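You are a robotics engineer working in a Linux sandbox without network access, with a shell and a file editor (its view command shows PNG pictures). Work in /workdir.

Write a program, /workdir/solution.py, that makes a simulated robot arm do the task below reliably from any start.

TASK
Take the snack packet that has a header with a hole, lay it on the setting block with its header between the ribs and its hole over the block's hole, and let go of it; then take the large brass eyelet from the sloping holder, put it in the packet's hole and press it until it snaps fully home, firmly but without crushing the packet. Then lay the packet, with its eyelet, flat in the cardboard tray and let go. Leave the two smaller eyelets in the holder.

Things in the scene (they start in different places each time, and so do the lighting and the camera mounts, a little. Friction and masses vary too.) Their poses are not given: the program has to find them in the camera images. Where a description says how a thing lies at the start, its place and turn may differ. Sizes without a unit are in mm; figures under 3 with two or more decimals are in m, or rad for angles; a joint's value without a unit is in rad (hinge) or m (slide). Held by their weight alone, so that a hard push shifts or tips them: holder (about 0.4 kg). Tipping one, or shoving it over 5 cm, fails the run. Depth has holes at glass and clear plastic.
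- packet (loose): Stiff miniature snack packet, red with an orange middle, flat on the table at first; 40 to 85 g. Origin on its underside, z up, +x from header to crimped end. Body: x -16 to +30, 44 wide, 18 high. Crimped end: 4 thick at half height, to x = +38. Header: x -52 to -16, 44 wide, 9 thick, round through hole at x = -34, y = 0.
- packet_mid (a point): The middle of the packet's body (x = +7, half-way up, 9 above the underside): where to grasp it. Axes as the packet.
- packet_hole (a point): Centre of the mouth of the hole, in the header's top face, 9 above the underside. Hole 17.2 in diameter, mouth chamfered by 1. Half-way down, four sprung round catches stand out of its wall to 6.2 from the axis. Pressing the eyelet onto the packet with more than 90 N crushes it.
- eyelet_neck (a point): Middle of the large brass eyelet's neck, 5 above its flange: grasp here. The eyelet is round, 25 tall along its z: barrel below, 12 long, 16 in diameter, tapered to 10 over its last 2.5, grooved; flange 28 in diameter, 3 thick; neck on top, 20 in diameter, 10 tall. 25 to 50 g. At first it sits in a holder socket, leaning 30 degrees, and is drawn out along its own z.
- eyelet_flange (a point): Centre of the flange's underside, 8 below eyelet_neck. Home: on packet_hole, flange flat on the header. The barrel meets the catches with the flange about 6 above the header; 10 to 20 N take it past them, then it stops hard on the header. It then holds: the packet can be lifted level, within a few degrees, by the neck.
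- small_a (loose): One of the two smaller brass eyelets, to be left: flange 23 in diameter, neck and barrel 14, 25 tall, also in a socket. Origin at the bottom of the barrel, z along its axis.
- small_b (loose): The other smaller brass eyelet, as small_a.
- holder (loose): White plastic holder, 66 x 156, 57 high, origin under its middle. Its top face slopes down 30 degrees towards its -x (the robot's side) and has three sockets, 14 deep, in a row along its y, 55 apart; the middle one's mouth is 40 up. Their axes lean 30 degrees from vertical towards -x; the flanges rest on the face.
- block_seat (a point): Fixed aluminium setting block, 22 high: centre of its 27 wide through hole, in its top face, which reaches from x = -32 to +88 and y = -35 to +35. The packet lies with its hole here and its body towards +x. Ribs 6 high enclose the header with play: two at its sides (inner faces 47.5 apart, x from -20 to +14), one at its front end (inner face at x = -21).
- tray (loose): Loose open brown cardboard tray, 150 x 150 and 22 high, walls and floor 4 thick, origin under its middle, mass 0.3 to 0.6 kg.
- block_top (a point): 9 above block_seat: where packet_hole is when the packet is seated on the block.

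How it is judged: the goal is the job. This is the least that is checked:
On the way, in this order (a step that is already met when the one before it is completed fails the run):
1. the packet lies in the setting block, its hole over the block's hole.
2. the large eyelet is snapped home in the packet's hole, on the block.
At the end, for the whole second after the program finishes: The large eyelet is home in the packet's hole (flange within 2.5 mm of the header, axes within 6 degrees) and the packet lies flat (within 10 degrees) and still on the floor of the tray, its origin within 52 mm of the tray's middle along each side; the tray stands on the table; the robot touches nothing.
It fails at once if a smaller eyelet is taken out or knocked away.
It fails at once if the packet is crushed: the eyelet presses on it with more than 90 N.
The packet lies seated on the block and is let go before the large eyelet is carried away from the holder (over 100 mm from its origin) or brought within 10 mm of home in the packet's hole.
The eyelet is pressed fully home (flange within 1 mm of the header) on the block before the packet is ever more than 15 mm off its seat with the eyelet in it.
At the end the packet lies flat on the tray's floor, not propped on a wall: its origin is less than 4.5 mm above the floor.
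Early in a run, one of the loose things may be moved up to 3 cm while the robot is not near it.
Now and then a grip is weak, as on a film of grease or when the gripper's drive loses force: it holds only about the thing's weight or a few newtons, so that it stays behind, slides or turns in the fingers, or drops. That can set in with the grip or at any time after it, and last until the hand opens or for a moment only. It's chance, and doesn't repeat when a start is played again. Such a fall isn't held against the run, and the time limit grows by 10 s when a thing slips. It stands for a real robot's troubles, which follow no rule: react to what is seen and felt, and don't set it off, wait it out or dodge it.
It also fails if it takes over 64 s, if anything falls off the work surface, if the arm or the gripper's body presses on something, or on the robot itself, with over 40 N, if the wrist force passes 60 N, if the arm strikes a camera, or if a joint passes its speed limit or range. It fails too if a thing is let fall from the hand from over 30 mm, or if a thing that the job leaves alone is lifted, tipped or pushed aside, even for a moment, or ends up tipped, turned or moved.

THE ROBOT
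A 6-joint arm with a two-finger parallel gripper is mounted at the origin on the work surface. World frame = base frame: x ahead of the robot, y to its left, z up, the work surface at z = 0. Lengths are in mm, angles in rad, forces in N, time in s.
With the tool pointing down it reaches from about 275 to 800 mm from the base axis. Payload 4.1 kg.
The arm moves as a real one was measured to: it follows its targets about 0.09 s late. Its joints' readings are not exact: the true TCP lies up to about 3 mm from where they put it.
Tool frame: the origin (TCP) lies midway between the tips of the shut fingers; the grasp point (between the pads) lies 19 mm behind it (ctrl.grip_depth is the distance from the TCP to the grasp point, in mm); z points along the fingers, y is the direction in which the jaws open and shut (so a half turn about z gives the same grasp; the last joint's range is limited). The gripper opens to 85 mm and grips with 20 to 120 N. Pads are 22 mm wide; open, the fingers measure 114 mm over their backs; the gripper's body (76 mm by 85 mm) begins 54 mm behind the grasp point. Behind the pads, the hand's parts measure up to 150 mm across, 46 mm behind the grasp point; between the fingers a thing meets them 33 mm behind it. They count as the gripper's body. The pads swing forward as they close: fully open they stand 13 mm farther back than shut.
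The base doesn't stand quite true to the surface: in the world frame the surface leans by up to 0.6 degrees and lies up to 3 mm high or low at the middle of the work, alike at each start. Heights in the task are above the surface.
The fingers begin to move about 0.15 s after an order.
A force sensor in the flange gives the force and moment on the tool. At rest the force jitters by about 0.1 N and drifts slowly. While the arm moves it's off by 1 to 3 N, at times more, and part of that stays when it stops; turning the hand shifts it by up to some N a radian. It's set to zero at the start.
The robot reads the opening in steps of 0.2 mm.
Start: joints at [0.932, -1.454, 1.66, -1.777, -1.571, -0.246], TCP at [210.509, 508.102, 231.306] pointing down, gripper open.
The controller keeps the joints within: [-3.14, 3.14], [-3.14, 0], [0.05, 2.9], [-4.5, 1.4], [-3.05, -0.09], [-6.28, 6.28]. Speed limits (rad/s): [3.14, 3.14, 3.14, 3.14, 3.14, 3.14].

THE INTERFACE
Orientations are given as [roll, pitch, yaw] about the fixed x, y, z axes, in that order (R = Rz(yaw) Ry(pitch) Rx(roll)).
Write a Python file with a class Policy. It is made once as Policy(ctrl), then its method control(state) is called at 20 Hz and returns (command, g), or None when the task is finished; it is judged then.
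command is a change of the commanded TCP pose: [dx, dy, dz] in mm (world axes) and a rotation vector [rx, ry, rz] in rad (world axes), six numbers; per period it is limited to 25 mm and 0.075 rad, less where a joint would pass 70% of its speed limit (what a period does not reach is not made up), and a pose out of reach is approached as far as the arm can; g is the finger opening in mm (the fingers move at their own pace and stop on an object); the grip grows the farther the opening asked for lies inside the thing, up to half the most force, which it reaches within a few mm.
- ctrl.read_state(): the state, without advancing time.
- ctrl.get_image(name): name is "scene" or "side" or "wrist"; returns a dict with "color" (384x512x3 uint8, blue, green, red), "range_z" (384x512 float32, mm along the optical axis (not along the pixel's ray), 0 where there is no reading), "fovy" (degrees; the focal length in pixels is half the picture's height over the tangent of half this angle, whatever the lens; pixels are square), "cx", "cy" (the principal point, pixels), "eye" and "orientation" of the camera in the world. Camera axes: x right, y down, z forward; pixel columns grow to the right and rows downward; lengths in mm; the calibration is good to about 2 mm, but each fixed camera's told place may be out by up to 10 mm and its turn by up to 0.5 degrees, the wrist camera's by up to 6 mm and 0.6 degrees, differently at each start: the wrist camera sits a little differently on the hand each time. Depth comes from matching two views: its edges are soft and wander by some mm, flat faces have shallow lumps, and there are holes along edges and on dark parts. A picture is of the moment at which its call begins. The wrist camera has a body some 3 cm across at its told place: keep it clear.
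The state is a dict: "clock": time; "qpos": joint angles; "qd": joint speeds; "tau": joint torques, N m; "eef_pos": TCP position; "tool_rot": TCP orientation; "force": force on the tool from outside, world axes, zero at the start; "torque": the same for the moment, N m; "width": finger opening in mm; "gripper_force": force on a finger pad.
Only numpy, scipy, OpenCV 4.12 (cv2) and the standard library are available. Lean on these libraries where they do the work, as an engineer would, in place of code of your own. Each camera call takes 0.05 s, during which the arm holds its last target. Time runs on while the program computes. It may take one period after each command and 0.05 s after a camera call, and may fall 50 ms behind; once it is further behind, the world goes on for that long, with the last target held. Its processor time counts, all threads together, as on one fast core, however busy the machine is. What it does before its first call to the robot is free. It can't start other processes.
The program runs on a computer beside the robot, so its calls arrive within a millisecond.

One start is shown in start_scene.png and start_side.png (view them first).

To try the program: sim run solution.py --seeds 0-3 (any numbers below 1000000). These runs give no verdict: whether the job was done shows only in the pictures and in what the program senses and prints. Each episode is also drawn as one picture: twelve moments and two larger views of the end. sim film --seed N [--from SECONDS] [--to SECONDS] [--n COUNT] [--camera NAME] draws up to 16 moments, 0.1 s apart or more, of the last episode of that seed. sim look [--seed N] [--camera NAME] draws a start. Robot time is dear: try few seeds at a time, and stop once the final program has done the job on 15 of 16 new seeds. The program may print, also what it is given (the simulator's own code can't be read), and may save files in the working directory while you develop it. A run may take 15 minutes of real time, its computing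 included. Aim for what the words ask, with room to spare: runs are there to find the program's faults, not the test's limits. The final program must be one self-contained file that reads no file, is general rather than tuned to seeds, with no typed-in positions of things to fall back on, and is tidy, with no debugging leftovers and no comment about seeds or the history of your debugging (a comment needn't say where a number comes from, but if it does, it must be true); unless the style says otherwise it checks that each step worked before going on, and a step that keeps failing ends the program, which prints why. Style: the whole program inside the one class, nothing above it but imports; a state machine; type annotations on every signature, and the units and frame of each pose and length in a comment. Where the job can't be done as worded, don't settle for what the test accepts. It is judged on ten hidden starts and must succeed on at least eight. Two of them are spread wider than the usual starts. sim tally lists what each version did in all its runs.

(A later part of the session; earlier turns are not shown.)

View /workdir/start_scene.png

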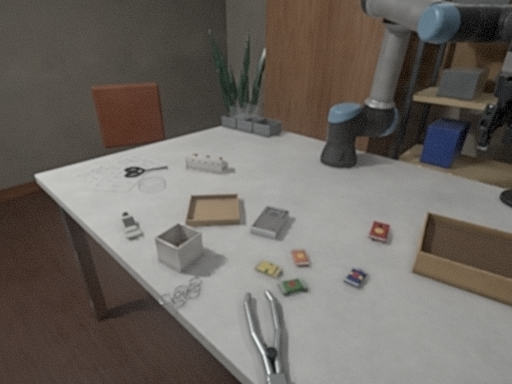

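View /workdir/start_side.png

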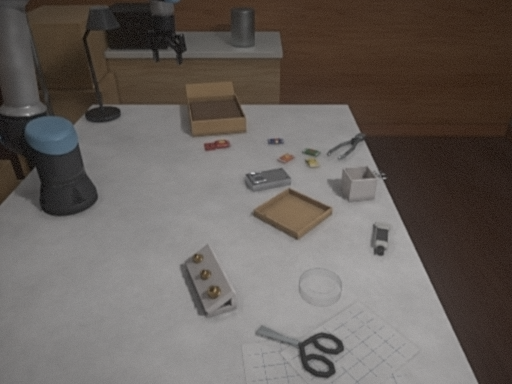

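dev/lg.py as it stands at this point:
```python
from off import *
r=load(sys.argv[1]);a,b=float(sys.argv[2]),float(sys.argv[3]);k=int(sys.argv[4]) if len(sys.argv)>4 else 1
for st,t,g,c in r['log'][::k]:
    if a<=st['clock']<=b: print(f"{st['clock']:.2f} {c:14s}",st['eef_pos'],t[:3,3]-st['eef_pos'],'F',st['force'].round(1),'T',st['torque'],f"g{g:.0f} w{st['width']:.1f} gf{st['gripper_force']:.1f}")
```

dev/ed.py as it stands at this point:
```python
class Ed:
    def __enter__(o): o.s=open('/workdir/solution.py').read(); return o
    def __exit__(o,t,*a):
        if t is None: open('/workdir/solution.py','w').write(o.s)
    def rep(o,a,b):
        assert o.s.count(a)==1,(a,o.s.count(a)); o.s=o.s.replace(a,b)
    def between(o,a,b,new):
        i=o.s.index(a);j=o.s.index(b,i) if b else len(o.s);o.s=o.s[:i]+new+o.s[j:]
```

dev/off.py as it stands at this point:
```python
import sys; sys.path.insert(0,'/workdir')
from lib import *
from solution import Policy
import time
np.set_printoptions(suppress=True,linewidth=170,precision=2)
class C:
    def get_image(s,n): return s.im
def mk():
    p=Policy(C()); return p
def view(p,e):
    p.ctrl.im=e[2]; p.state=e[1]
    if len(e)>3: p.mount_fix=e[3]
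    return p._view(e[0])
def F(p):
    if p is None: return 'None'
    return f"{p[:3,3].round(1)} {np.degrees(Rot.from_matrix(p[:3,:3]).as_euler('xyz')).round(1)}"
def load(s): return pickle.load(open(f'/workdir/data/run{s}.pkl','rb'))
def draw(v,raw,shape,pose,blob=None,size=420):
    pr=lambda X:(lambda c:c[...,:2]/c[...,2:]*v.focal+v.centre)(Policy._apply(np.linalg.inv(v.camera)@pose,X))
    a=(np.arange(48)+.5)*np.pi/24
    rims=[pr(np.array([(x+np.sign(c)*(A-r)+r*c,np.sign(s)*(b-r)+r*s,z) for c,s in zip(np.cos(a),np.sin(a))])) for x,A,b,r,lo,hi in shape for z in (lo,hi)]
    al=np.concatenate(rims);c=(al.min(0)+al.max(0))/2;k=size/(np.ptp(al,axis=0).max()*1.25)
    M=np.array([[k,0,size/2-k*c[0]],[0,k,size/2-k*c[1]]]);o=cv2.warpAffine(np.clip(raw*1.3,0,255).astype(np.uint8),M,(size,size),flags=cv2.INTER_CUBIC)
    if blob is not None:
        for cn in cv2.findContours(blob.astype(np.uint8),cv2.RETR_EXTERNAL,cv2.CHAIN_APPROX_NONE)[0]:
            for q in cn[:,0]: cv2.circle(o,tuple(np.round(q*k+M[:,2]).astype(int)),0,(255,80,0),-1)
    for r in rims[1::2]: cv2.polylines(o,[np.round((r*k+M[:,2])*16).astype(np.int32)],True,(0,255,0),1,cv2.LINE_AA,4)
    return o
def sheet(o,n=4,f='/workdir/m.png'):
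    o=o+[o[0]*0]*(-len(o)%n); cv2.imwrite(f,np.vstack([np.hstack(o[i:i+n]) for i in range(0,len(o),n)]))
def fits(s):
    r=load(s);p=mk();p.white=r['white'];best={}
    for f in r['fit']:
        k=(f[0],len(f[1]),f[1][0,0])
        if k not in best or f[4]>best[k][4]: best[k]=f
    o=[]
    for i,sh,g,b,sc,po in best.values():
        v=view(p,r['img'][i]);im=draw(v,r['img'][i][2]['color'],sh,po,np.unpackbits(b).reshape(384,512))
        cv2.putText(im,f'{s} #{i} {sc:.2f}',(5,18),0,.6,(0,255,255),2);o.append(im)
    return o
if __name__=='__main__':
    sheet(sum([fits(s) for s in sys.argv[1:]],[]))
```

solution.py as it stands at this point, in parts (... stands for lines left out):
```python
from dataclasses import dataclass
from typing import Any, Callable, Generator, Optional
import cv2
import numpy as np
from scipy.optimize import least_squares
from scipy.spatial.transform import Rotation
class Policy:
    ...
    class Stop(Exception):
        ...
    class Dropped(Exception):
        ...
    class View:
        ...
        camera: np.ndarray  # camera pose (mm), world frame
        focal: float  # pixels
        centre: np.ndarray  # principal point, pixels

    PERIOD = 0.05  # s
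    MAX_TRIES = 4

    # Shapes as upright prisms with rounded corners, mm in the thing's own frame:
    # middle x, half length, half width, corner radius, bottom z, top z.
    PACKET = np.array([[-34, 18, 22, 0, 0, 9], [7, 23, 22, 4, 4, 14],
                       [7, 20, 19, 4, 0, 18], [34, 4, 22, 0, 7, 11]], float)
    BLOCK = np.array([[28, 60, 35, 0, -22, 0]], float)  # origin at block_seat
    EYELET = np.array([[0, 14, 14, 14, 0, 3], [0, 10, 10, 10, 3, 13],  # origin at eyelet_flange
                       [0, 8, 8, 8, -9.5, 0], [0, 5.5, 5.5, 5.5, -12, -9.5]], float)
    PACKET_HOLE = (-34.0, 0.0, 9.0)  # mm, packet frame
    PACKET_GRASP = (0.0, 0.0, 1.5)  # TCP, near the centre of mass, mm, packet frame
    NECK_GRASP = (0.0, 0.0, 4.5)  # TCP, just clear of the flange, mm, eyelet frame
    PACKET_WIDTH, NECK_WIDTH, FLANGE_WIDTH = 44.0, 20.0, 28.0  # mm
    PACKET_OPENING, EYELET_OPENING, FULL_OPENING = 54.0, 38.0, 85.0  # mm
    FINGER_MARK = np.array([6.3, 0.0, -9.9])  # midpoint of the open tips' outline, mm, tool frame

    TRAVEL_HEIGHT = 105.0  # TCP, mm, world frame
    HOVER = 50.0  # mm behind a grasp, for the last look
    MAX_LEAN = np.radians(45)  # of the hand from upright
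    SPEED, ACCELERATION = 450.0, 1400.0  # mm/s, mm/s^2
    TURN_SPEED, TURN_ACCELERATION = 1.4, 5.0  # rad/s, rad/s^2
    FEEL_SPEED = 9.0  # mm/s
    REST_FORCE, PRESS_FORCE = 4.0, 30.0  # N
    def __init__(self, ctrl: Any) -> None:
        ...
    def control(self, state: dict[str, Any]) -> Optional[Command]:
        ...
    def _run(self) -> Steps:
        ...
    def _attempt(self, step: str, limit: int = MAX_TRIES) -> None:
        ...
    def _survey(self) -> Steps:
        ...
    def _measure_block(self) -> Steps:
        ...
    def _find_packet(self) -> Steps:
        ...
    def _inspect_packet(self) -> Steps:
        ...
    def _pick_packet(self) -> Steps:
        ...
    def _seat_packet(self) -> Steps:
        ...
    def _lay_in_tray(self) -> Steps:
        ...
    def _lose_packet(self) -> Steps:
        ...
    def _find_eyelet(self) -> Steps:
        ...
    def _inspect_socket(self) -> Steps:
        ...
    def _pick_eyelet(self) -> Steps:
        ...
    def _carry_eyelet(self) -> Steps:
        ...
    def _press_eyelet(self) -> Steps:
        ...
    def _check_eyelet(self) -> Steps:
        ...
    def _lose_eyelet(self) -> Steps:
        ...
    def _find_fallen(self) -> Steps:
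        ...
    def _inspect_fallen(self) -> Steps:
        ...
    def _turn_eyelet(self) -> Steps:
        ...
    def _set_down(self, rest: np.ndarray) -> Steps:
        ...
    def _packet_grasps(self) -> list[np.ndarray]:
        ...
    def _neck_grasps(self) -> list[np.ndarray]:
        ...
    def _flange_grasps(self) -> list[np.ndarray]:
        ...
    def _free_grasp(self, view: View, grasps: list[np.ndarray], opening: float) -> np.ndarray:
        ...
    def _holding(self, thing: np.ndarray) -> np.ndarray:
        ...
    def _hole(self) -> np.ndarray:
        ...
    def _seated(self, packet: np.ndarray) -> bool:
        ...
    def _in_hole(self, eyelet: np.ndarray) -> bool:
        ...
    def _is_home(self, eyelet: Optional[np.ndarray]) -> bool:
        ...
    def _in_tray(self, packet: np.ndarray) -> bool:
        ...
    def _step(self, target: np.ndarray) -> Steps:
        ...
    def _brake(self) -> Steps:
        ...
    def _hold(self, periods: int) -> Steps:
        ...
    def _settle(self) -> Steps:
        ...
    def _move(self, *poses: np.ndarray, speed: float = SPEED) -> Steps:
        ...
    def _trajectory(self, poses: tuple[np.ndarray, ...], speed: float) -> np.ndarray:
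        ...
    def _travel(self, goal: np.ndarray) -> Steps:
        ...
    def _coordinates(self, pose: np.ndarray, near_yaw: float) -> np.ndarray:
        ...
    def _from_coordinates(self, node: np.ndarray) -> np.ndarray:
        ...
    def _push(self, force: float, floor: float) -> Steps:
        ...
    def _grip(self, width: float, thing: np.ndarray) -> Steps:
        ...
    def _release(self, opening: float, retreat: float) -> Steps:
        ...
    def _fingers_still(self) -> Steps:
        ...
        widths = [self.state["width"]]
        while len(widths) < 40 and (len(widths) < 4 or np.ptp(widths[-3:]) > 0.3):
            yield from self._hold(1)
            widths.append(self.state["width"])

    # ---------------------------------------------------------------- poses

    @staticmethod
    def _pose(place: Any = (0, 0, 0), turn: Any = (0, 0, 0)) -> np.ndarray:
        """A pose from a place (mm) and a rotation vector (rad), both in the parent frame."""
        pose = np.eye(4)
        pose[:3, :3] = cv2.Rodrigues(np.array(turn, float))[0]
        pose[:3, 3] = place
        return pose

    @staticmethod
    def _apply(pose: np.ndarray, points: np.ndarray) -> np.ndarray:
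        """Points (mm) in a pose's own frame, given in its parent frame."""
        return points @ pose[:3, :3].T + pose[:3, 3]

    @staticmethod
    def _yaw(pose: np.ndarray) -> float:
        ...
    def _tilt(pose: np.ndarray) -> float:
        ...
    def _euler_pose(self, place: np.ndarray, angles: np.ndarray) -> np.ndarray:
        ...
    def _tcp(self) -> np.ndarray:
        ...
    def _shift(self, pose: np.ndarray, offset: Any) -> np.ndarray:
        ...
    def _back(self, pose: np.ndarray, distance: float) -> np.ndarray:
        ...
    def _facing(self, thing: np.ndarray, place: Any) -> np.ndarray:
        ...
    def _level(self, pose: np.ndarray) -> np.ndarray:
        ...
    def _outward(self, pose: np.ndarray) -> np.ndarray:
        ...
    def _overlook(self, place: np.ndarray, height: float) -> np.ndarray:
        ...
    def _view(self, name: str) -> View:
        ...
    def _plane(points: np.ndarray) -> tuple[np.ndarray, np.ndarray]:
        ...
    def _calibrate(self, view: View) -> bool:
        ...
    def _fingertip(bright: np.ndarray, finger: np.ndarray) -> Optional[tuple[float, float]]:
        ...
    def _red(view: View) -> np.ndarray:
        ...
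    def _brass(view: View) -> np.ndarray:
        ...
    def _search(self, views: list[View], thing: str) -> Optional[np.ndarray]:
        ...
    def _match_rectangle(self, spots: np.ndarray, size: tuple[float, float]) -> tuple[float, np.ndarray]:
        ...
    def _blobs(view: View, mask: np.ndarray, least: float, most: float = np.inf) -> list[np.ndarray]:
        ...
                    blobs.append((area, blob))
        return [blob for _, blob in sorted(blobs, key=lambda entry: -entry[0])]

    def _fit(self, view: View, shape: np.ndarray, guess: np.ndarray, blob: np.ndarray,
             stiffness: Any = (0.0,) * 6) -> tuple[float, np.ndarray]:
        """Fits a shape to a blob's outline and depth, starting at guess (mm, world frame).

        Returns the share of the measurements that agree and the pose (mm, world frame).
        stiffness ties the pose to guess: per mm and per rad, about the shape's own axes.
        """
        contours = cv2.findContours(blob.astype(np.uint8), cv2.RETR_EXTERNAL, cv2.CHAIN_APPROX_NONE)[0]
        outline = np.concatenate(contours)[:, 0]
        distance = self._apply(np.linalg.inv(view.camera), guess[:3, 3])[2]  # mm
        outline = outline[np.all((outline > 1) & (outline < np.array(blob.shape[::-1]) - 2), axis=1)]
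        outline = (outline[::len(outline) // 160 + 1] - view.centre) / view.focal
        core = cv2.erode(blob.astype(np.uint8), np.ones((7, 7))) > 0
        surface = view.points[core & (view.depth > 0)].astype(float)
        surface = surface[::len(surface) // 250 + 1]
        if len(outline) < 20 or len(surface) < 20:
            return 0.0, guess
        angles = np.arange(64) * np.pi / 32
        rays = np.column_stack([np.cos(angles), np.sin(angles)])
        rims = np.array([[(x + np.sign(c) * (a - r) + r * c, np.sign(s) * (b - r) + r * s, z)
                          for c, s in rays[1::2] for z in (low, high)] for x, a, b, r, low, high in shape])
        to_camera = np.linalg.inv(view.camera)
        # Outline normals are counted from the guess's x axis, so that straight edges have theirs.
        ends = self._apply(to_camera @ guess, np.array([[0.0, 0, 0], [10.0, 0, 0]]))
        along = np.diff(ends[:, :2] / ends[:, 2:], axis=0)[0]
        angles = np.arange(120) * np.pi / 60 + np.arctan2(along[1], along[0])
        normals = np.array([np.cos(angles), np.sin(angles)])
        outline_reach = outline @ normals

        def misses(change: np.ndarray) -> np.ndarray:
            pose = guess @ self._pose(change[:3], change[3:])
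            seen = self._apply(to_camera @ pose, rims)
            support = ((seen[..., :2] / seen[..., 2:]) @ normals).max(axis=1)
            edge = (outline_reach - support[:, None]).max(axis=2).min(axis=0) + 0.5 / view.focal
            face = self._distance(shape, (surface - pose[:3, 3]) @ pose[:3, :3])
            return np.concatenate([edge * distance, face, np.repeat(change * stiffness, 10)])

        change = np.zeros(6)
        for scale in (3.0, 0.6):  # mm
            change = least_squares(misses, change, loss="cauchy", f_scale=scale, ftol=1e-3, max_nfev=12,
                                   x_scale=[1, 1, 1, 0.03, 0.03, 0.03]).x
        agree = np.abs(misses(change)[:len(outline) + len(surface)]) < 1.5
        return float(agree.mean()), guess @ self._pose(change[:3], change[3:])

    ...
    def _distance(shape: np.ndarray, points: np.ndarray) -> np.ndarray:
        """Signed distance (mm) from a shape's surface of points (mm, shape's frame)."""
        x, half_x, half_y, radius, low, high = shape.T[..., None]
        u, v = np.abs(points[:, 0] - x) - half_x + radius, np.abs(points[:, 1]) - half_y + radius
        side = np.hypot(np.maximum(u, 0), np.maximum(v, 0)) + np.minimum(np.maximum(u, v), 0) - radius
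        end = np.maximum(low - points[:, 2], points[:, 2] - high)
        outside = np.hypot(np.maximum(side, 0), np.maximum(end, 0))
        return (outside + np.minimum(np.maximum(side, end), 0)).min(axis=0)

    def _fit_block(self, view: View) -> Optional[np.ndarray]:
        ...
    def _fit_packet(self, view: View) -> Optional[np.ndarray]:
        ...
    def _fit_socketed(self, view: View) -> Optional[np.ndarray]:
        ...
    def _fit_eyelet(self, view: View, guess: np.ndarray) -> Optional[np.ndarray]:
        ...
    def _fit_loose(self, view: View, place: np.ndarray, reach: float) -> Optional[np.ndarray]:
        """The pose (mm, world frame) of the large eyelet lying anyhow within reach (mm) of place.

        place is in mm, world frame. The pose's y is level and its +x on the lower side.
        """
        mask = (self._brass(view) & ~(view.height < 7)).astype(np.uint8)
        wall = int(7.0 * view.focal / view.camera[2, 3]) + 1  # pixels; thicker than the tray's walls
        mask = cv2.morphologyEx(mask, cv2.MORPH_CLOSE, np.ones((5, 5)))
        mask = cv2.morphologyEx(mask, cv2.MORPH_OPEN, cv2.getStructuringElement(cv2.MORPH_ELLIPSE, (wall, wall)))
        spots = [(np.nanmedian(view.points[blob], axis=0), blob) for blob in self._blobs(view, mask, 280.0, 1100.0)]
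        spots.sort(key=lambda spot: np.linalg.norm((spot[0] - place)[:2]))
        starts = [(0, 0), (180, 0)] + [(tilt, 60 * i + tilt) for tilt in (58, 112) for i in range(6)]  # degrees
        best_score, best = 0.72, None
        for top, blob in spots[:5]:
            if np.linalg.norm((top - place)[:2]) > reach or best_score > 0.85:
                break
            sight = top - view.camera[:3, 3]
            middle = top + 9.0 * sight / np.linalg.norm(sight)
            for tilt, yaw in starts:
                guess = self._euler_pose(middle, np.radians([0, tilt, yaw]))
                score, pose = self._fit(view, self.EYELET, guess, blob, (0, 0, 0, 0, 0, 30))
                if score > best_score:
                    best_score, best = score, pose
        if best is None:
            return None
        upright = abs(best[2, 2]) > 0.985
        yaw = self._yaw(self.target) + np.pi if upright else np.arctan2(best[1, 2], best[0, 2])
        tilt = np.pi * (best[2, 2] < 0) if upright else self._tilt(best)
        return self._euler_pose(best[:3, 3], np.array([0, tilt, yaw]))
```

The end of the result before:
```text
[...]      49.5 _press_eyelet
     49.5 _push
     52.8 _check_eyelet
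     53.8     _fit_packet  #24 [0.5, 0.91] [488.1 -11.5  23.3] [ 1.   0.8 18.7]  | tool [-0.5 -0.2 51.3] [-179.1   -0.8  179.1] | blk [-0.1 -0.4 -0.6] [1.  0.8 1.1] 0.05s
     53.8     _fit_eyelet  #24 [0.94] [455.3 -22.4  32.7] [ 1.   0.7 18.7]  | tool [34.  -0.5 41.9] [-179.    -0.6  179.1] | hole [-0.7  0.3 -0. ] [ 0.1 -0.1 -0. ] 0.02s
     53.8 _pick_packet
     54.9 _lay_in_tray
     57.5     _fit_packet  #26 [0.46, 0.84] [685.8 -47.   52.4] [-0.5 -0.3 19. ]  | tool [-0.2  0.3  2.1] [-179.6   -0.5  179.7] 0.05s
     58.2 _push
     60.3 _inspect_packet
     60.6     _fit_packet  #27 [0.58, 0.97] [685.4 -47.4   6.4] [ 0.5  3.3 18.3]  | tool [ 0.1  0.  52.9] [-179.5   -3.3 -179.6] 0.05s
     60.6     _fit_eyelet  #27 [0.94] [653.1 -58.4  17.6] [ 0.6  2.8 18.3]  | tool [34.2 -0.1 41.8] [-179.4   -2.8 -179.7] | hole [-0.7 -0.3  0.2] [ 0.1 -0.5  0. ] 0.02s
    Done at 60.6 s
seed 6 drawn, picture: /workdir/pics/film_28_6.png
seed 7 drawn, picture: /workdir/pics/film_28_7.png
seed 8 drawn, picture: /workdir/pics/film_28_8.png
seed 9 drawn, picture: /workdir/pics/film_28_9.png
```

```bash
cd /workdir; awk '/^seed 8/{on=1} /_carry/{on=0} on' o.txt | grep -v _search | head -40; cd dev; python3 - <<'E'
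from off import *
o=[]
for s,i in ((6,11),(7,11),(9,11),(9,17)):
  o.append(cv2.resize(load(s)['img'][i][2]['color'][40:280,90:410],None,fx=2.2,fy=2.2,interpolation=cv2.INTER_CUBIC))
sheet(o,2)
E
python3 lg.py 9 24.6 25.8
```

View /workdir/m.png

```text
seed 8: ran (48.72 s, 1.02 s of it while the program computed)
  peaks (forces smoothed over 0.04 s; joint_speed as a share of its limit): {'wrist_N': 29.07, 'joint_speed': 0.59}
  printed:
    /workdir/data/r2297611634.pkl
      0.0 _survey
      0.4 _measure_block
      2.8     _fit_block  #3 [0.91] [433.8  36.8  23.1] [ 0.   0.  17.7]  | tool [62.5 -5.1 72.9] [180.    0.  177.3] 0.05s
      2.8 _find_packet
      4.2     _fit_packet  #4 [0.92, 0.56] [569.6 359.3   3.6] [   0.6    0.6 -122.3]  | tool [ 24.4   5.6 141.3] [-179.4   -0.6  -42.6] 0.05s
      4.2 _inspect_packet
      6.6     _fit_packet  #5 [0.92, 0.53] [567.1 356.9   3.5] [  -0.4    1.1 -122.2]  | tool [-3.3 -0.8 51.4] [179.6  -1.1 179.9] 0.06s
      6.6 _pick_packet
      7.7 _seat_packet
      8.1 _lose_packet
    The packet slipped at 8.1 s
      8.8 _find_packet
      9.7     _fit_packet  #6 [0.91, 0.54] [566.4 356.7   3.5] [   0.1    1.2 -122.1]  | tool [ 29.8   9.8 141.6] [-179.9   -1.2  179.8] 0.05s
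      9.7 _inspect_packet
     10.6     _fit_packet  #7 [0.91, 0.55] [566.1 356.    3.6] [  -0.4    1.1 -121.9]  | tool [-0.7  0.1 51.2] [179.6  -1.1 179.8] 0.06s
     10.6 _pick_packet
     11.7 _seat_packet
     14.7     _fit_packet  #8 [0.49, 0.91] [465.7  47.4  67.8] [ 0.5  0.6 18.1]  | tool [0.1 0.2 2. ] [-180.    -1.6  179.6] | blk [-0.4  0.1 45.1] [0.5 0.6 0.4] 0.06s
     15.4 _push
     17.6 _inspect_packet
     18.0     _fit_packet  #9 [0.54, 0.88] [466.   47.4  22.5] [ 0.5  0.7 17.6]  | tool [ 0.1  0.4 52. ] [-179.5   -0.7 -179.9] | blk [-0.1  0.4 -0.1] [ 0.5  0.7 -0.1] 0.05s
     18.0 _find_eyelet
     19.6     _fit_socketed  #10 [0.89, 0.58, 0.59] [ 489.2 -327.5   37.4] [ -0.  -29.9  -2.1]  | tool [ 32.6  20.6 129.9] [180.   29.9 174.6] 0.06s
     19.6 _inspect_socket
     20.6     _fit_socketed  #11 [0.92, 0.65, 0.59] [ 489.3 -327.5   38.3] [  0.  -30.2  -2.5]  | tool [-0.7  0.1 53.7] [ 179.8    0.3 -179.7] 0.06s
     20.6 _pick_eyelet
    The eyelet stayed behind at 22.2 s
     23.2 _inspect_socket
     23.5     _fit_socketed  #12 [0.9, 0.65, 0.6] [ 489.5 -327.6   38.3] [  0.  -30.1  -2.7]  | tool [-0.1 -0.  54.6] [ 179.9   -0.1 -179.9] 0.07s
     23.5 _pick_eyelet
seed 8 drawn, picture: /workdir/pics/film_28_8.png
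seed 9 drawn, picture: /workdir/pics/film_28_9.png
4 run
24.64 _turn_eyelet   [ 354.13 -109.18   13.74] [ 0.51 -2.67 -4.82] F [-4.5 -0.8 -0.3] T [0.78 0.15 0.09] g38 w38.1 gf0.0
24.69 _turn_eyelet   [ 354.38 -110.84   10.63] [ 0.26 -1.01 -1.72] F [-4.6 -0.4 -0.5] T [0.78 0.14 0.09] g38 w38.1 gf0.0
24.74 _turn_eyelet   [ 354.39 -111.53    9.21] [ 0.24 -0.31 -0.29] F [-4.  -0.1 -0.6] T [0.79 0.17 0.09] g38 w38.1 gf0.0
24.79 _turn_eyelet   [ 354.47 -111.76    8.88] [ 0.17 -0.08  0.04] F [-4.4  0.1  0.3] T [0.78 0.16 0.09] g38 w38.1 gf0.0
24.84 _turn_eyelet   [ 354.56 -111.81    8.83] [ 0.07 -0.03  0.09] F [-4.6 -0.   0.1] T [0.79 0.16 0.09] g38 w38.1 gf0.0
24.89 _turn_eyelet   [ 354.6  -111.83    8.86] [ 0.03 -0.01  0.05] F [-4.3  0.1  0.2] T [0.77 0.15 0.08] g13 w38.1 gf0.0
24.94 _turn_eyelet   [ 354.62 -111.84    8.88] [ 0.01 -0.01  0.04] F [-4.7 -0.1  0.1] T [0.77 0.16 0.1 ] g13 w38.1 gf0.0
24.99 _turn_eyelet   [ 354.65 -111.83    8.91] [-0.01 -0.01 -0.  ] F [-4.5  0.1  0.3] T [0.78 0.16 0.08] g13 w38.1 gf0.0
25.04 _turn_eyelet   [ 354.65 -111.83    8.92] [-0.01 -0.02 -0.  ] F [-4.6 -0.1 -0.1] T [0.78 0.16 0.09] g13 w38.1 gf0.0
25.09 _turn_eyelet   [ 354.65 -111.83    8.92] [-0.01 -0.01 -0.01] F [-4.6 -0.   0.1] T [0.79 0.16 0.1 ] g13 w32.1 gf0.0
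25.14 _turn_eyelet   [ 354.69 -111.87    8.99] [-0.06  0.03 -0.08] F [-5.5  1.1  7.7] T [0.03 0.15 0.03] g13 w25.0 gf34.4
25.19 _turn_eyelet   [ 354.88 -112.01    9.23] [-0.25  0.17 -0.31] F [-4.9  1.3  6. ] T [0.22 0.18 0.02] g13 w23.1 gf58.6
25.24 _turn_eyelet   [ 354.88 -112.01    9.24] [-0.24  0.17 -0.32] F [-5.2  0.9  5.7] T [0.26 0.18 0.03] g13 w23.0 gf58.6
25.29 _turn_eyelet   [ 354.88 -112.01    9.24] [-0.24  0.16  1.23] F [-5.   1.1  5.5] T [0.25 0.17 0.02] g13 w23.0 gf58.6
25.34 _turn_eyelet   [ 354.83 -111.98    9.3 ] [-0.2   0.13  4.28] F [-4.1 -0.2  1.5] T [0.54 0.05 0.12] g13 w23.0 gf58.2
25.39 _turn_eyelet   [ 354.6  -111.83    9.96] [ 0.04 -0.02  8.28] F [-4.4  0.2 -1. ] T [0.89 0.19 0.08] g13 w25.0 gf22.3
25.44 _turn_eyelet   [ 354.49 -111.78   12.1 ] [ 0.13 -0.03  9.26] F [-4.4 -0.6 -0.9] T [0.85 0.18 0.09] g13 w27.4 gf4.2
25.49 _turn_eyelet   [ 354.5  -111.74   15.59] [0.12 0.   7.34] F [-4.5 -0.1 -0.7] T [0.77 0.17 0.09] g13 w27.2 gf0.0
25.54 _turn_eyelet   [ 354.59 -111.72   19.08] [0.   0.1  3.87] F [-4.7  0.  -0.6] T [0.78 0.16 0.08] g13 w20.9 gf0.0
25.59 _turn_eyelet   [ 354.66 -111.63   21.44] [-0.07  0.    1.51] F [-5.  -0.2 -0.5] T [0.77 0.18 0.08] g38 w15.1 gf3.9
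25.64 _turn_eyelet   [ 354.75 -111.59   22.56] [-0.16 -0.03  0.4 ] F [-4.5 -0.2  0. ] T [0.67 0.15 0.09] g38 w15.1 gf2.8
25.69 _turn_eyelet   [ 354.84 -111.74   23.1 ] [-0.25  0.12 -0.15] F [-4.1 -1.   0.2] T [0.67 0.12 0.09] g38 w15.1 gf2.1
25.74 _turn_eyelet   [ 354.78 -111.77   23.19] [-0.18  0.14 -0.24] F [-4.1 -0.4 -0.3] T [0.69 0.12 0.08] g38 w13.4 gf0.1
25.79 _turn_eyelet   [ 354.69 -111.71   23.11] [-0.1   0.08 -0.16] F [-4.4 -0.8 -0.5] T [0.7  0.14 0.09] g38 w19.4 gf0.0
```

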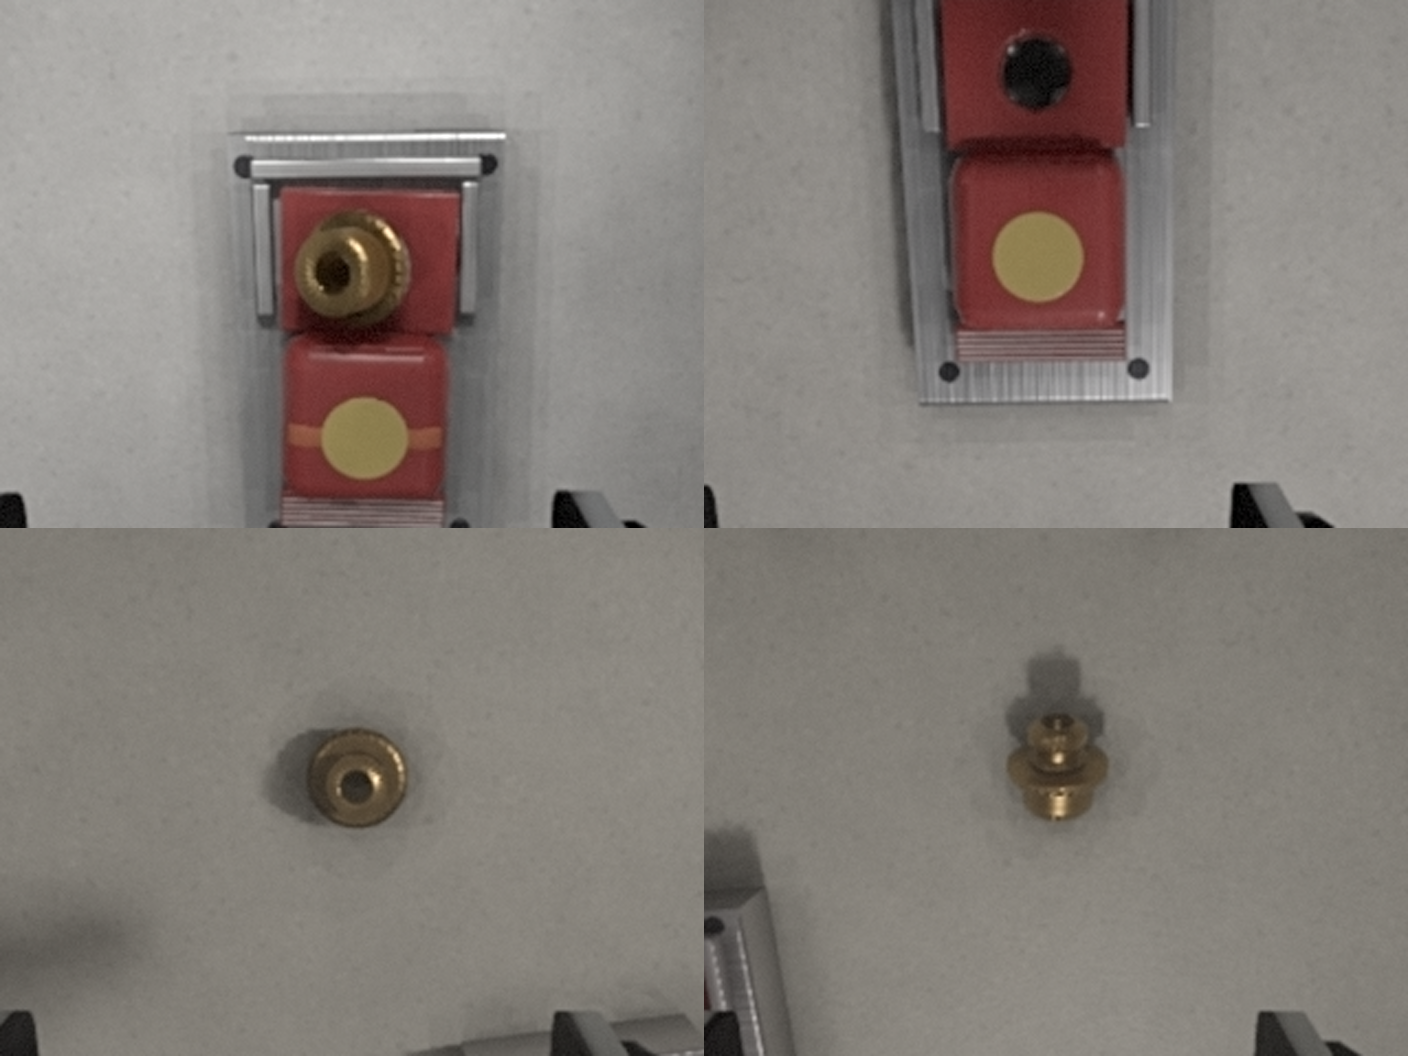

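```bash
cd /workdir/dev; python3 - <<'E'
from off import *
o=[]
for s,i in ((8,11),(8,14),(9,14),(9,17),(9,20),(6,11)):
  r=load(s);p=mk();p.white=r['white'];v=view(p,r['img'][i])
  f=max([f for f in r['fit'] if f[0]==i and f[1][0,0]==0],key=lambda f:f[4]);b=np.unpackbits(f[3]).reshape(384,512)
  o.append(draw(v,r['img'][i][2]['color'],f[1],f[5],None,400))
  core=cv2.erode(b,np.ones((5,5)))>0
  q=p._apply(np.linalg.inv(f[5]),v.points[core&(v.depth>0)]);im=np.full((400,400,3),255,np.uint8)
  for x,a,_,_,lo,hi in p.EYELET: cv2.rectangle(im,(20,int(200-12*lo)),(int(20+12*a),int(200-12*hi)),(0,160,0))
  for a in q: cv2.circle(im,(int(20+12*np.hypot(*a[:2])),int(200-12*a[2])),1,(0,0,200),-1)
  o.append(im)
sheet(o,4)
E
```

View /workdir/m.png

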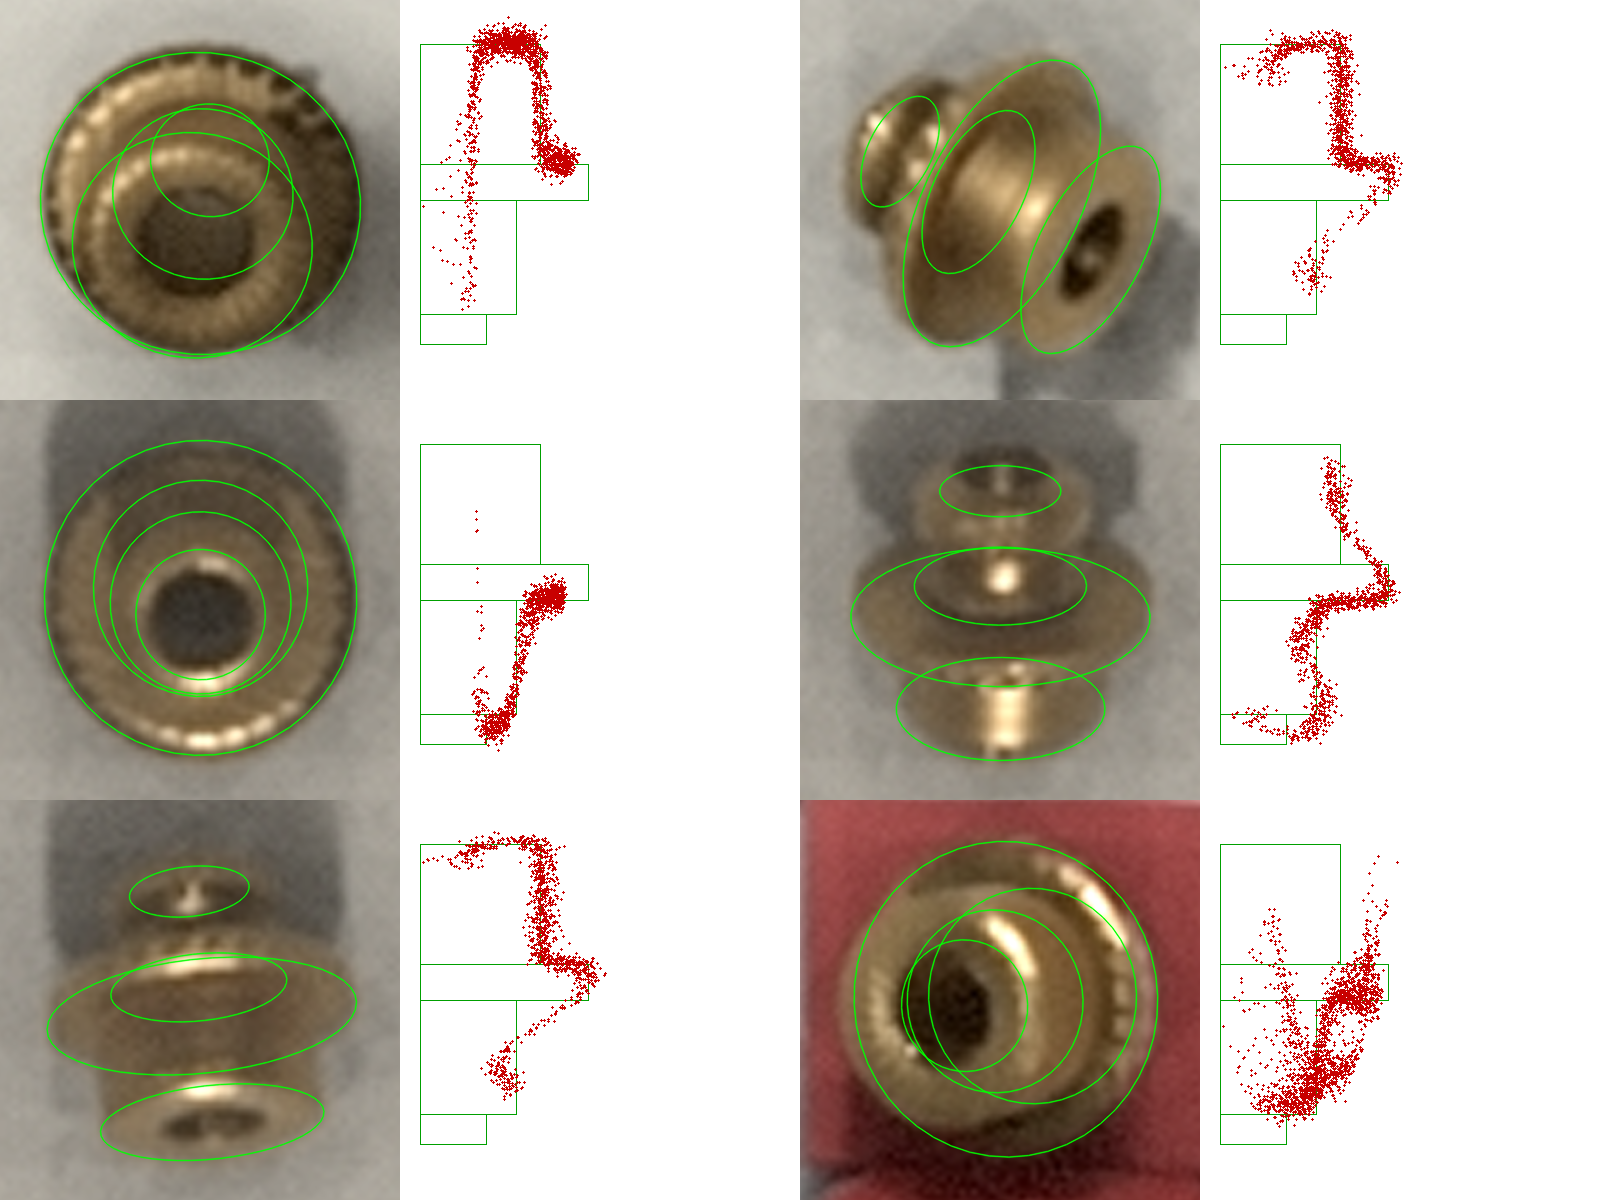

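```bash
cd /workdir/dev; python3 - <<'E'
from ed import Ed
with Ed() as e:
    e.between("    # Shapes as upright prisms","    PACKET_HOLE =",'''    # Shapes as unions of upright prisms with rounded corners, mm in the thing's own frame:
    # middle x, half length, half width, corner radius, bore radius, bottom z, top z.
    PACKET = np.array([[-34, 18, 22, 0, 0, 0, 9], [7, 23, 22, 4, 0, 4, 14],
                       [7, 20, 19, 4, 0, 0, 18], [34, 4, 22, 0, 0, 7, 11]], float)
    BLOCK = np.array([[28, 60, 35, 0, 0, -22, 0]], float)  # origin at block_seat
    EYELET = np.array([[0, 14, 14, 14, 4.3, 0, 3], [0, 10, 10, 10, 4.3, 0, 13],  # origin at eyelet_flange
                       [0, 8, 8, 8, 4.3, -9.5, 13], [0, 6, 6, 6, 4.3, -11.7, 13]], float)
''')
    e.rep("for x, a, b, r, low, high in shape","for x, a, b, r, _, low, high in shape")
    e.rep("x, half_x, half_y, radius, low, high =","x, half_x, half_y, radius, bore, low, high =")
    e.rep('''        end = np.maximum(low''','''        side = np.where(bore > 0, np.maximum(side, bore - np.hypot(points[:, 0] - x, points[:, 1])), side)
        end = np.maximum(low''')
    e.rep('''        agree = np.abs(misses(change)[:len(outline) + len(surface)]) < 1.5
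        return float(agree.mean()), guess''','''        agree = np.exp(-(misses(change) / 1.2) ** 2)
        score = (agree[:len(outline)].mean() + agree[len(outline):][:len(surface)].mean()) / 2
        return float(score), guess''')
    e.rep("Returns the share of the measurements that agree and","Returns how well they agree (0 to 1) and")
    e.rep("[(0, 0), (180, 0)] + [(tilt, 60 * i + tilt) for tilt in (58, 112) for i in range(6)]  # degrees","[(0, 0), (180, 0)] + [(tilt, 72 * i + tilt) for tilt in (28, 58, 112, 150) for i in range(5)]")
E
sed -i 's/for x,A,b,r,lo,hi in shape/for x,A,b,r,*_,lo,hi in shape/' off.py
cat > bench.py <<'E'
from off import *
import collections
for s in sys.argv[1:]:
  r=load(s);p=mk();p.white=r['white'];f0=p._fit;sc=[]
  def f(*a):
    x=f0(*a);sc.append(x);return x
  p._fit=f
  by=collections.defaultdict(list)
  for q in r['fit']: by[(q[0],len(q[1]),q[1][0,0])].append(q)
  for (i,n,x),q in by.items():
    v=view(p,r['img'][i]);sc.clear();p.target=p._tcp();b=max(q,key=lambda f:f[4])
    if n==1: k='block';o=p._fit_block(v)
    elif x==-34: k='packet';o=p._fit_packet(v)
    elif len(q)>10: k='loose';o=p._fit_loose(v,b[5][:3,3],100)
    elif len(q)>1: k='socket';o=p._fit_socketed(v)
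    else: k='eyelet';o=p._fit_eyelet(v,q[0][2])
    ss=sorted(sc,key=lambda x:-x[0])
    print(s,i,k,[(round(a,2),int(np.degrees(p._tilt(b)))) for a,b in ss[:7]],'' if o is None else (o-b[5])[:3,3].round(1))
E
OMP_NUM_THREADS=1 python3 bench.py 2 3 4 5 6 7 8 9 > b.txt; for k in loose socket eyelet block; do grep $k b.txt; done; grep packet b.txt | awk '{print $4,$6}' | tr -d '[(,' | tr '\n' ';'
```

```text
6 10 loose [(0.65, 170), (0.64, 29), (0.64, 29), (0.64, 170), (0.63, 39), (0.62, 166), (0.61, 162)] 
6 11 loose [(0.77, 29), (0.77, 29), (0.77, 29), (0.75, 155), (0.74, 163), (0.73, 161), (0.73, 161)] [ 0.5  1.6 -5.2]
7 10 loose [(0.61, 1), (0.61, 1), (0.61, 1), (0.61, 1), (0.59, 102), (0.59, 177), (0.57, 155)] 
7 11 loose [(0.6, 1), (0.6, 1), (0.56, 99), (0.55, 101), (0.55, 113), (0.55, 153), (0.54, 117)] 
8 13 loose [(0.77, 56), (0.77, 56), (0.66, 112), (0.65, 116), (0.62, 126), (0.62, 159), (0.61, 160)] [0.1 0.3 0.1]
8 14 loose [(0.84, 56), (0.7, 110), (0.67, 137), (0.64, 120), (0.62, 73), (0.62, 141), (0.61, 123)] [0.  0.2 0. ]
9 10 loose [(0.79, 176), (0.79, 178), (0.79, 176), (0.79, 176), (0.74, 172), (0.74, 173), (0.69, 130)] [-0.1 -0.1  0.3]
9 11 loose [(0.78, 177), (0.78, 177), (0.77, 166), (0.76, 171), (0.75, 170), (0.74, 172), (0.73, 15)] [ 0.1 -0.  -1.1]
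9 14 loose [(0.81, 178), (0.81, 179), (0.81, 179), (0.78, 170), (0.78, 172), (0.76, 15), (0.75, 17)] [ 0. -0. -0.]
9 17 loose [(0.75, 109), (0.68, 55), (0.62, 138), (0.61, 139), (0.61, 144), (0.6, 66), (0.6, 149)] [-0.  -0.1  0.1]
9 20 loose [(0.79, 58), (0.63, 106), (0.59, 137), (0.59, 156), (0.59, 117), (0.59, 177), (0.59, 66)] [-0.1  0.1  0. ]
2 10 socket [(0.85, 29), (0.42, 29), (0.4, 29)] [-0.1 -0.  -0.1]
2 11 socket [(0.89, 29), (0.46, 29), (0.41, 29)] [-0.1  0.  -0. ]
3 8 socket [(0.84, 30), (0.45, 30), (0.44, 30)] [-0.1 -0.1 -0.1]
3 9 socket [(0.88, 30), (0.46, 30), (0.4, 30)] [ 0.  -0.1  0. ]
4 8 socket [(0.85, 30), (0.45, 30), (0.4, 30)] [-0.1 -0.1 -0. ]
4 9 socket [(0.87, 30), (0.45, 30), (0.41, 30)] [-0.1 -0.1  0. ]
5 8 socket [(0.82, 29), (0.45, 30), (0.36, 30)] [-0.1 -0.  -0.1]
5 9 socket [(0.86, 30), (0.42, 30), (0.38, 30)] [ 0.2 -0.   0.1]
6 8 socket [(0.85, 30), (0.45, 30), (0.41, 30)] [-0.  -0.1 -0. ]
6 9 socket [(0.89, 30), (0.44, 30), (0.42, 30)] [-0.1 -0.1 -0. ]
7 8 socket [(0.84, 30), (0.47, 30), (0.46, 30)] [-0.1 -0.1  0. ]
7 9 socket [(0.87, 30), (0.46, 30), (0.45, 30)] [-0.1 -0.  -0. ]
8 10 socket [(0.85, 29), (0.45, 30), (0.42, 30)] [-0.1 -0.  -0.1]
8 11 socket [(0.87, 30), (0.47, 30), (0.44, 30)] [ 0. -0.  0.]
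8 12 socket [(0.87, 30), (0.45, 29), (0.39, 30)] [0. 0. 0.]
9 8 socket [(0.71, 29), (0.43, 29), (0.39, 29)] 
9 9 socket [(0.78, 29), (0.45, 29), (0.44, 29)] [-0.1 -0.1 -0. ]
2 12 eyelet [(0.68, 0)] [-0.1 -0.2  0.1]
2 13 eyelet [(0.79, 0)] [0. 0. 0.]
2 16 eyelet [(0.79, 2)] [0.  0.1 0. ]
3 10 eyelet [(0.65, 1)] [-0.1 -0.2  0.1]
3 11 eyelet [(0.87, 0)] [-0.  -0.1  0. ]
3 14 eyelet [(0.88, 2)] [ 0.  -0.1  0. ]
4 10 eyelet [(0.7, 1)] [0.1 0.  0.1]
4 11 eyelet [(0.82, 0)] [ 0.  -0.1 -0. ]
4 14 eyelet [(0.69, 2)] [ 0.  -0.1 -0. ]
5 10 eyelet [(0.7, 1)] [ 0.2 -0.1  0.2]
5 11 eyelet [(0.88, 1)] [ 0.  -0.1  0. ]
5 14 eyelet [(0.86, 3)] [ 0. -0.  0.]
6 12 eyelet [(0.7, 163)] [ 0.1 -0.3  0.6]
7 12 eyelet [(0.56, 98)] 
8 15 eyelet [(0.85, 56)] [0.  0.1 0. ]
8 16 eyelet [(0.78, 58)] [ 0.   0.1 -0. ]
8 17 eyelet [(0.67, 2)] [-0. -0.  0.]
8 18 eyelet [(0.87, 1)] [0.1 0.  0. ]
8 21 eyelet [(0.89, 3)] [0.1 0.  0. ]
9 12 eyelet [(0.78, 169)] [ 0.1 -0.  -0.5]
9 13 eyelet [(0.82, 170)] [ 0.1 -0.  -0.4]
9 15 eyelet [(0.82, 179)] [ 0.1 -0.1 -0. ]
9 16 eyelet [(0.85, 178)] [-0.  -0.1 -0. ]
9 18 eyelet [(0.77, 106)] [-0.  0.  0.]
9 19 eyelet [(0.81, 109)] [ 0.  -0.1  0.1]
9 21 eyelet [(0.78, 58)] [0.1 0.1 0.1]
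9 22 eyelet [(0.83, 58)] [0.  0.  0.1]
9 23 eyelet [(0.64, 3)] [-0.  -0.1  0.1]
9 24 eyelet [(0.9, 1)] [ 0.1 -0.1  0. ]
9 27 eyelet [(0.85, 3)] [ 0. -0.  0.]
2 3 block [(0.76, 0)] [0. 0. 0.]
3 3 block [(0.73, 0)] [0. 0. 0.]
4 3 block [(0.76, 0)] [0. 0. 0.]
5 3 block [(0.76, 0)] [0. 0. 0.]
6 3 block [(0.77, 0)] [0. 0. 0.]
7 3 block [(0.78, 0)] [0. 0. 0.]
8 3 block [(0.79, 0)] [0. 0. 0.]
9 3 block [(0.76, 0)] [0. 0. 0.]
0.77 0.56;0.75 0.45;0.78 0.56;0.76 0.45;0.73 0.43;0.74 0.45;0.3 0.29;0.73 0.45;0.71 0.47;0.72 0.46;0.78 0.5;0.74 0.37;0.67 0.44;0.71 0.42;0.29 0.28;0.72 0.39;0.74 0.38;0.77 0.4;0.77 0.55;0.77 0.46;0.69 0.42;0.7 0.4;0.27 0.24;0.7 0.43;0.7 0.43;0.74 0.5;0.74 0.46;0.74 0.44;0.68 0.43;0.72 0.43;0.71 0.41;0.72 0.43;0.72 0.44;0.79 0.5;0.77 0.45;0.75 0.42;0.78 0.42;0.79 0.5;0.76 0.47;0.72 0.4;0.76 0.44;0.75 0.45;0.73 0.48;0.75 0.49;0.74 0.48;0.7 0.42;0.7 0.44;0.69 0.4;0.7 0.42;0.73 0.42;0.76 0.49;0.73 0.47;0.71 0.38;0.7 0.44;0.71 0.41;0.65 0.37;0.8 0.48;
```

```bash
cd /workdir/dev; python3 - <<'E'
from ed import Ed
with Ed() as e:
    e.between("        agree = np.exp(","    @staticmethod\n    def _distance",'''        pose = guess @ self._pose(change[:3], change[3:])
        sight = surface - view.camera[:3, 3]
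        sight *= 1.5 / np.linalg.norm(sight, axis=1, keepdims=True)  # mm
        before, behind = (self._distance(shape, self._apply(np.linalg.inv(pose), surface + step))
                          for step in (-sight, sight))
        on_outline = np.mean(np.abs(misses(change)[:len(outline)]) < 1.2)
        on_surface = np.mean((before > 0) & (behind < 0))
        return float(on_outline + on_surface) / 2, pose

''')
E
OMP_NUM_THREADS=1 python3 bench.py 2 3 4 5 6 7 8 9 > b.txt; grep loose b.txt; for k in packet socket eyelet block; do echo $k; grep $k b.txt | awk '{print $4,$6}' | tr -d '[(,' | tr '\n' ';'; echo; done; python3 - <<'E'
from off import *
o=[]
for s,i in ((9,8),(9,9),(4,14),(9,26)):
    r=load(s);p=mk();p.white=r['white'];v=view(p,r['img'][i]);o.append(r['img'][i][2]['color']);m=np.zeros((384,512,3),np.uint8);m[p._brass(v)]=(0,255,255);m[p._red(v)]+=np.array((255,0,0),np.uint8);o.append(m)
sheet(o,4)
E
```

View /workdir/m.png

```text
6 10 loose [(0.68, 29), (0.68, 29), (0.62, 39), (0.56, 170), (0.55, 0), (0.55, 1), (0.54, 170)] 
6 11 loose [(0.88, 29), (0.88, 29), (0.87, 29), (0.7, 161), (0.69, 161), (0.67, 155), (0.66, 41)] [ 0.5  1.6 -5.2]
7 10 loose [(0.65, 1), (0.63, 1), (0.63, 1), (0.62, 1), (0.58, 102), (0.56, 78), (0.55, 62)] 
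7 11 loose [(0.64, 1), (0.62, 1), (0.56, 101), (0.55, 99), (0.55, 74), (0.53, 65), (0.52, 66)] 
8 13 loose [(0.86, 56), (0.85, 56), (0.62, 70), (0.62, 112), (0.58, 116), (0.56, 126), (0.53, 75)] [0.1 0.3 0.1]
8 14 loose [(0.93, 56), (0.69, 110), (0.67, 137), (0.62, 73), (0.54, 123), (0.53, 52), (0.52, 31)] [0.  0.2 0. ]
9 10 loose [(0.78, 176), (0.78, 176), (0.78, 178), (0.77, 176), (0.69, 173), (0.68, 5), (0.67, 172)] [-0.1 -0.1  0.3]
9 11 loose [(0.79, 177), (0.78, 177), (0.75, 170), (0.74, 166), (0.71, 4), (0.71, 15), (0.68, 172)] [ 0.1 -0.1 -1.1]
9 14 loose [(0.88, 179), (0.88, 179), (0.86, 178), (0.77, 172), (0.75, 4), (0.75, 170), (0.75, 4)] [ 0.   0.  -0.1]
9 17 loose [(0.83, 109), (0.69, 55), (0.62, 138), (0.6, 139), (0.55, 43), (0.54, 144), (0.51, 66)] [-0.  -0.1  0.1]
9 20 loose [(0.92, 58), (0.63, 106), (0.61, 137), (0.59, 75), (0.56, 117), (0.53, 66), (0.51, 15)] [-0.1  0.1  0. ]
packet
0.87 0.6;0.85 0.48;0.85 0.57;0.85 0.49;0.82 0.44;0.86 0.49;0.36 0.32;0.86 0.49;0.83 0.48;0.8 0.48;0.9 0.55;0.85 0.42;0.8 0.51;0.78 0.47;0.34 0.31;0.76 0.4;0.78 0.42;0.88 0.41;0.85 0.61;0.86 0.5;0.77 0.5;0.82 0.44;0.3 0.27;0.79 0.46;0.8 0.47;0.82 0.53;0.83 0.49;0.82 0.49;0.79 0.45;0.78 0.46;0.77 0.46;0.81 0.43;0.79 0.45;0.9 0.53;0.86 0.49;0.86 0.44;0.88 0.44;0.88 0.5;0.85 0.52;0.85 0.41;0.83 0.48;0.83 0.48;0.83 0.52;0.84 0.51;0.83 0.53;0.8 0.45;0.78 0.52;0.79 0.44;0.79 0.42;0.86 0.45;0.87 0.55;0.82 0.51;0.8 0.39;0.79 0.49;0.81 0.4;0.7 0.37;0.9 0.5;
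socket
0.86 0.3;0.91 0.43;0.88 0.42;0.88 0.32;0.87 0.4;0.9 0.41;0.9 0.32;0.87 0.35;0.85 0.39;0.9 0.4;0.89 0.41;0.88 0.4;0.85 0.39;0.91 0.43;0.91 0.41;0.78 0.24;0.9 0.3;
eyelet
0.74 -0.1;0.84 0.;0.83 0.;0.73 -0.1;0.9 -0.;0.93 ;0.76 0.1;0.85 ;0.71 ;0.76 ;0.91 ;0.91 ;0.68 ;0.56 ;0.93 0.;0.9 ;0.72 -0.;0.91 0.1;0.92 0.1;0.77 ;0.75 ;0.85 ;0.84 -0.;0.87 -0.;0.85 ;0.87 0.1;0.93 0.;0.72 -0.;0.91 ;0.92 ;
block
0.91 0.;0.9 0.;0.91 0.;0.91 0.;0.91 0.;0.92 0.;0.93 0.;0.9 0.;
```

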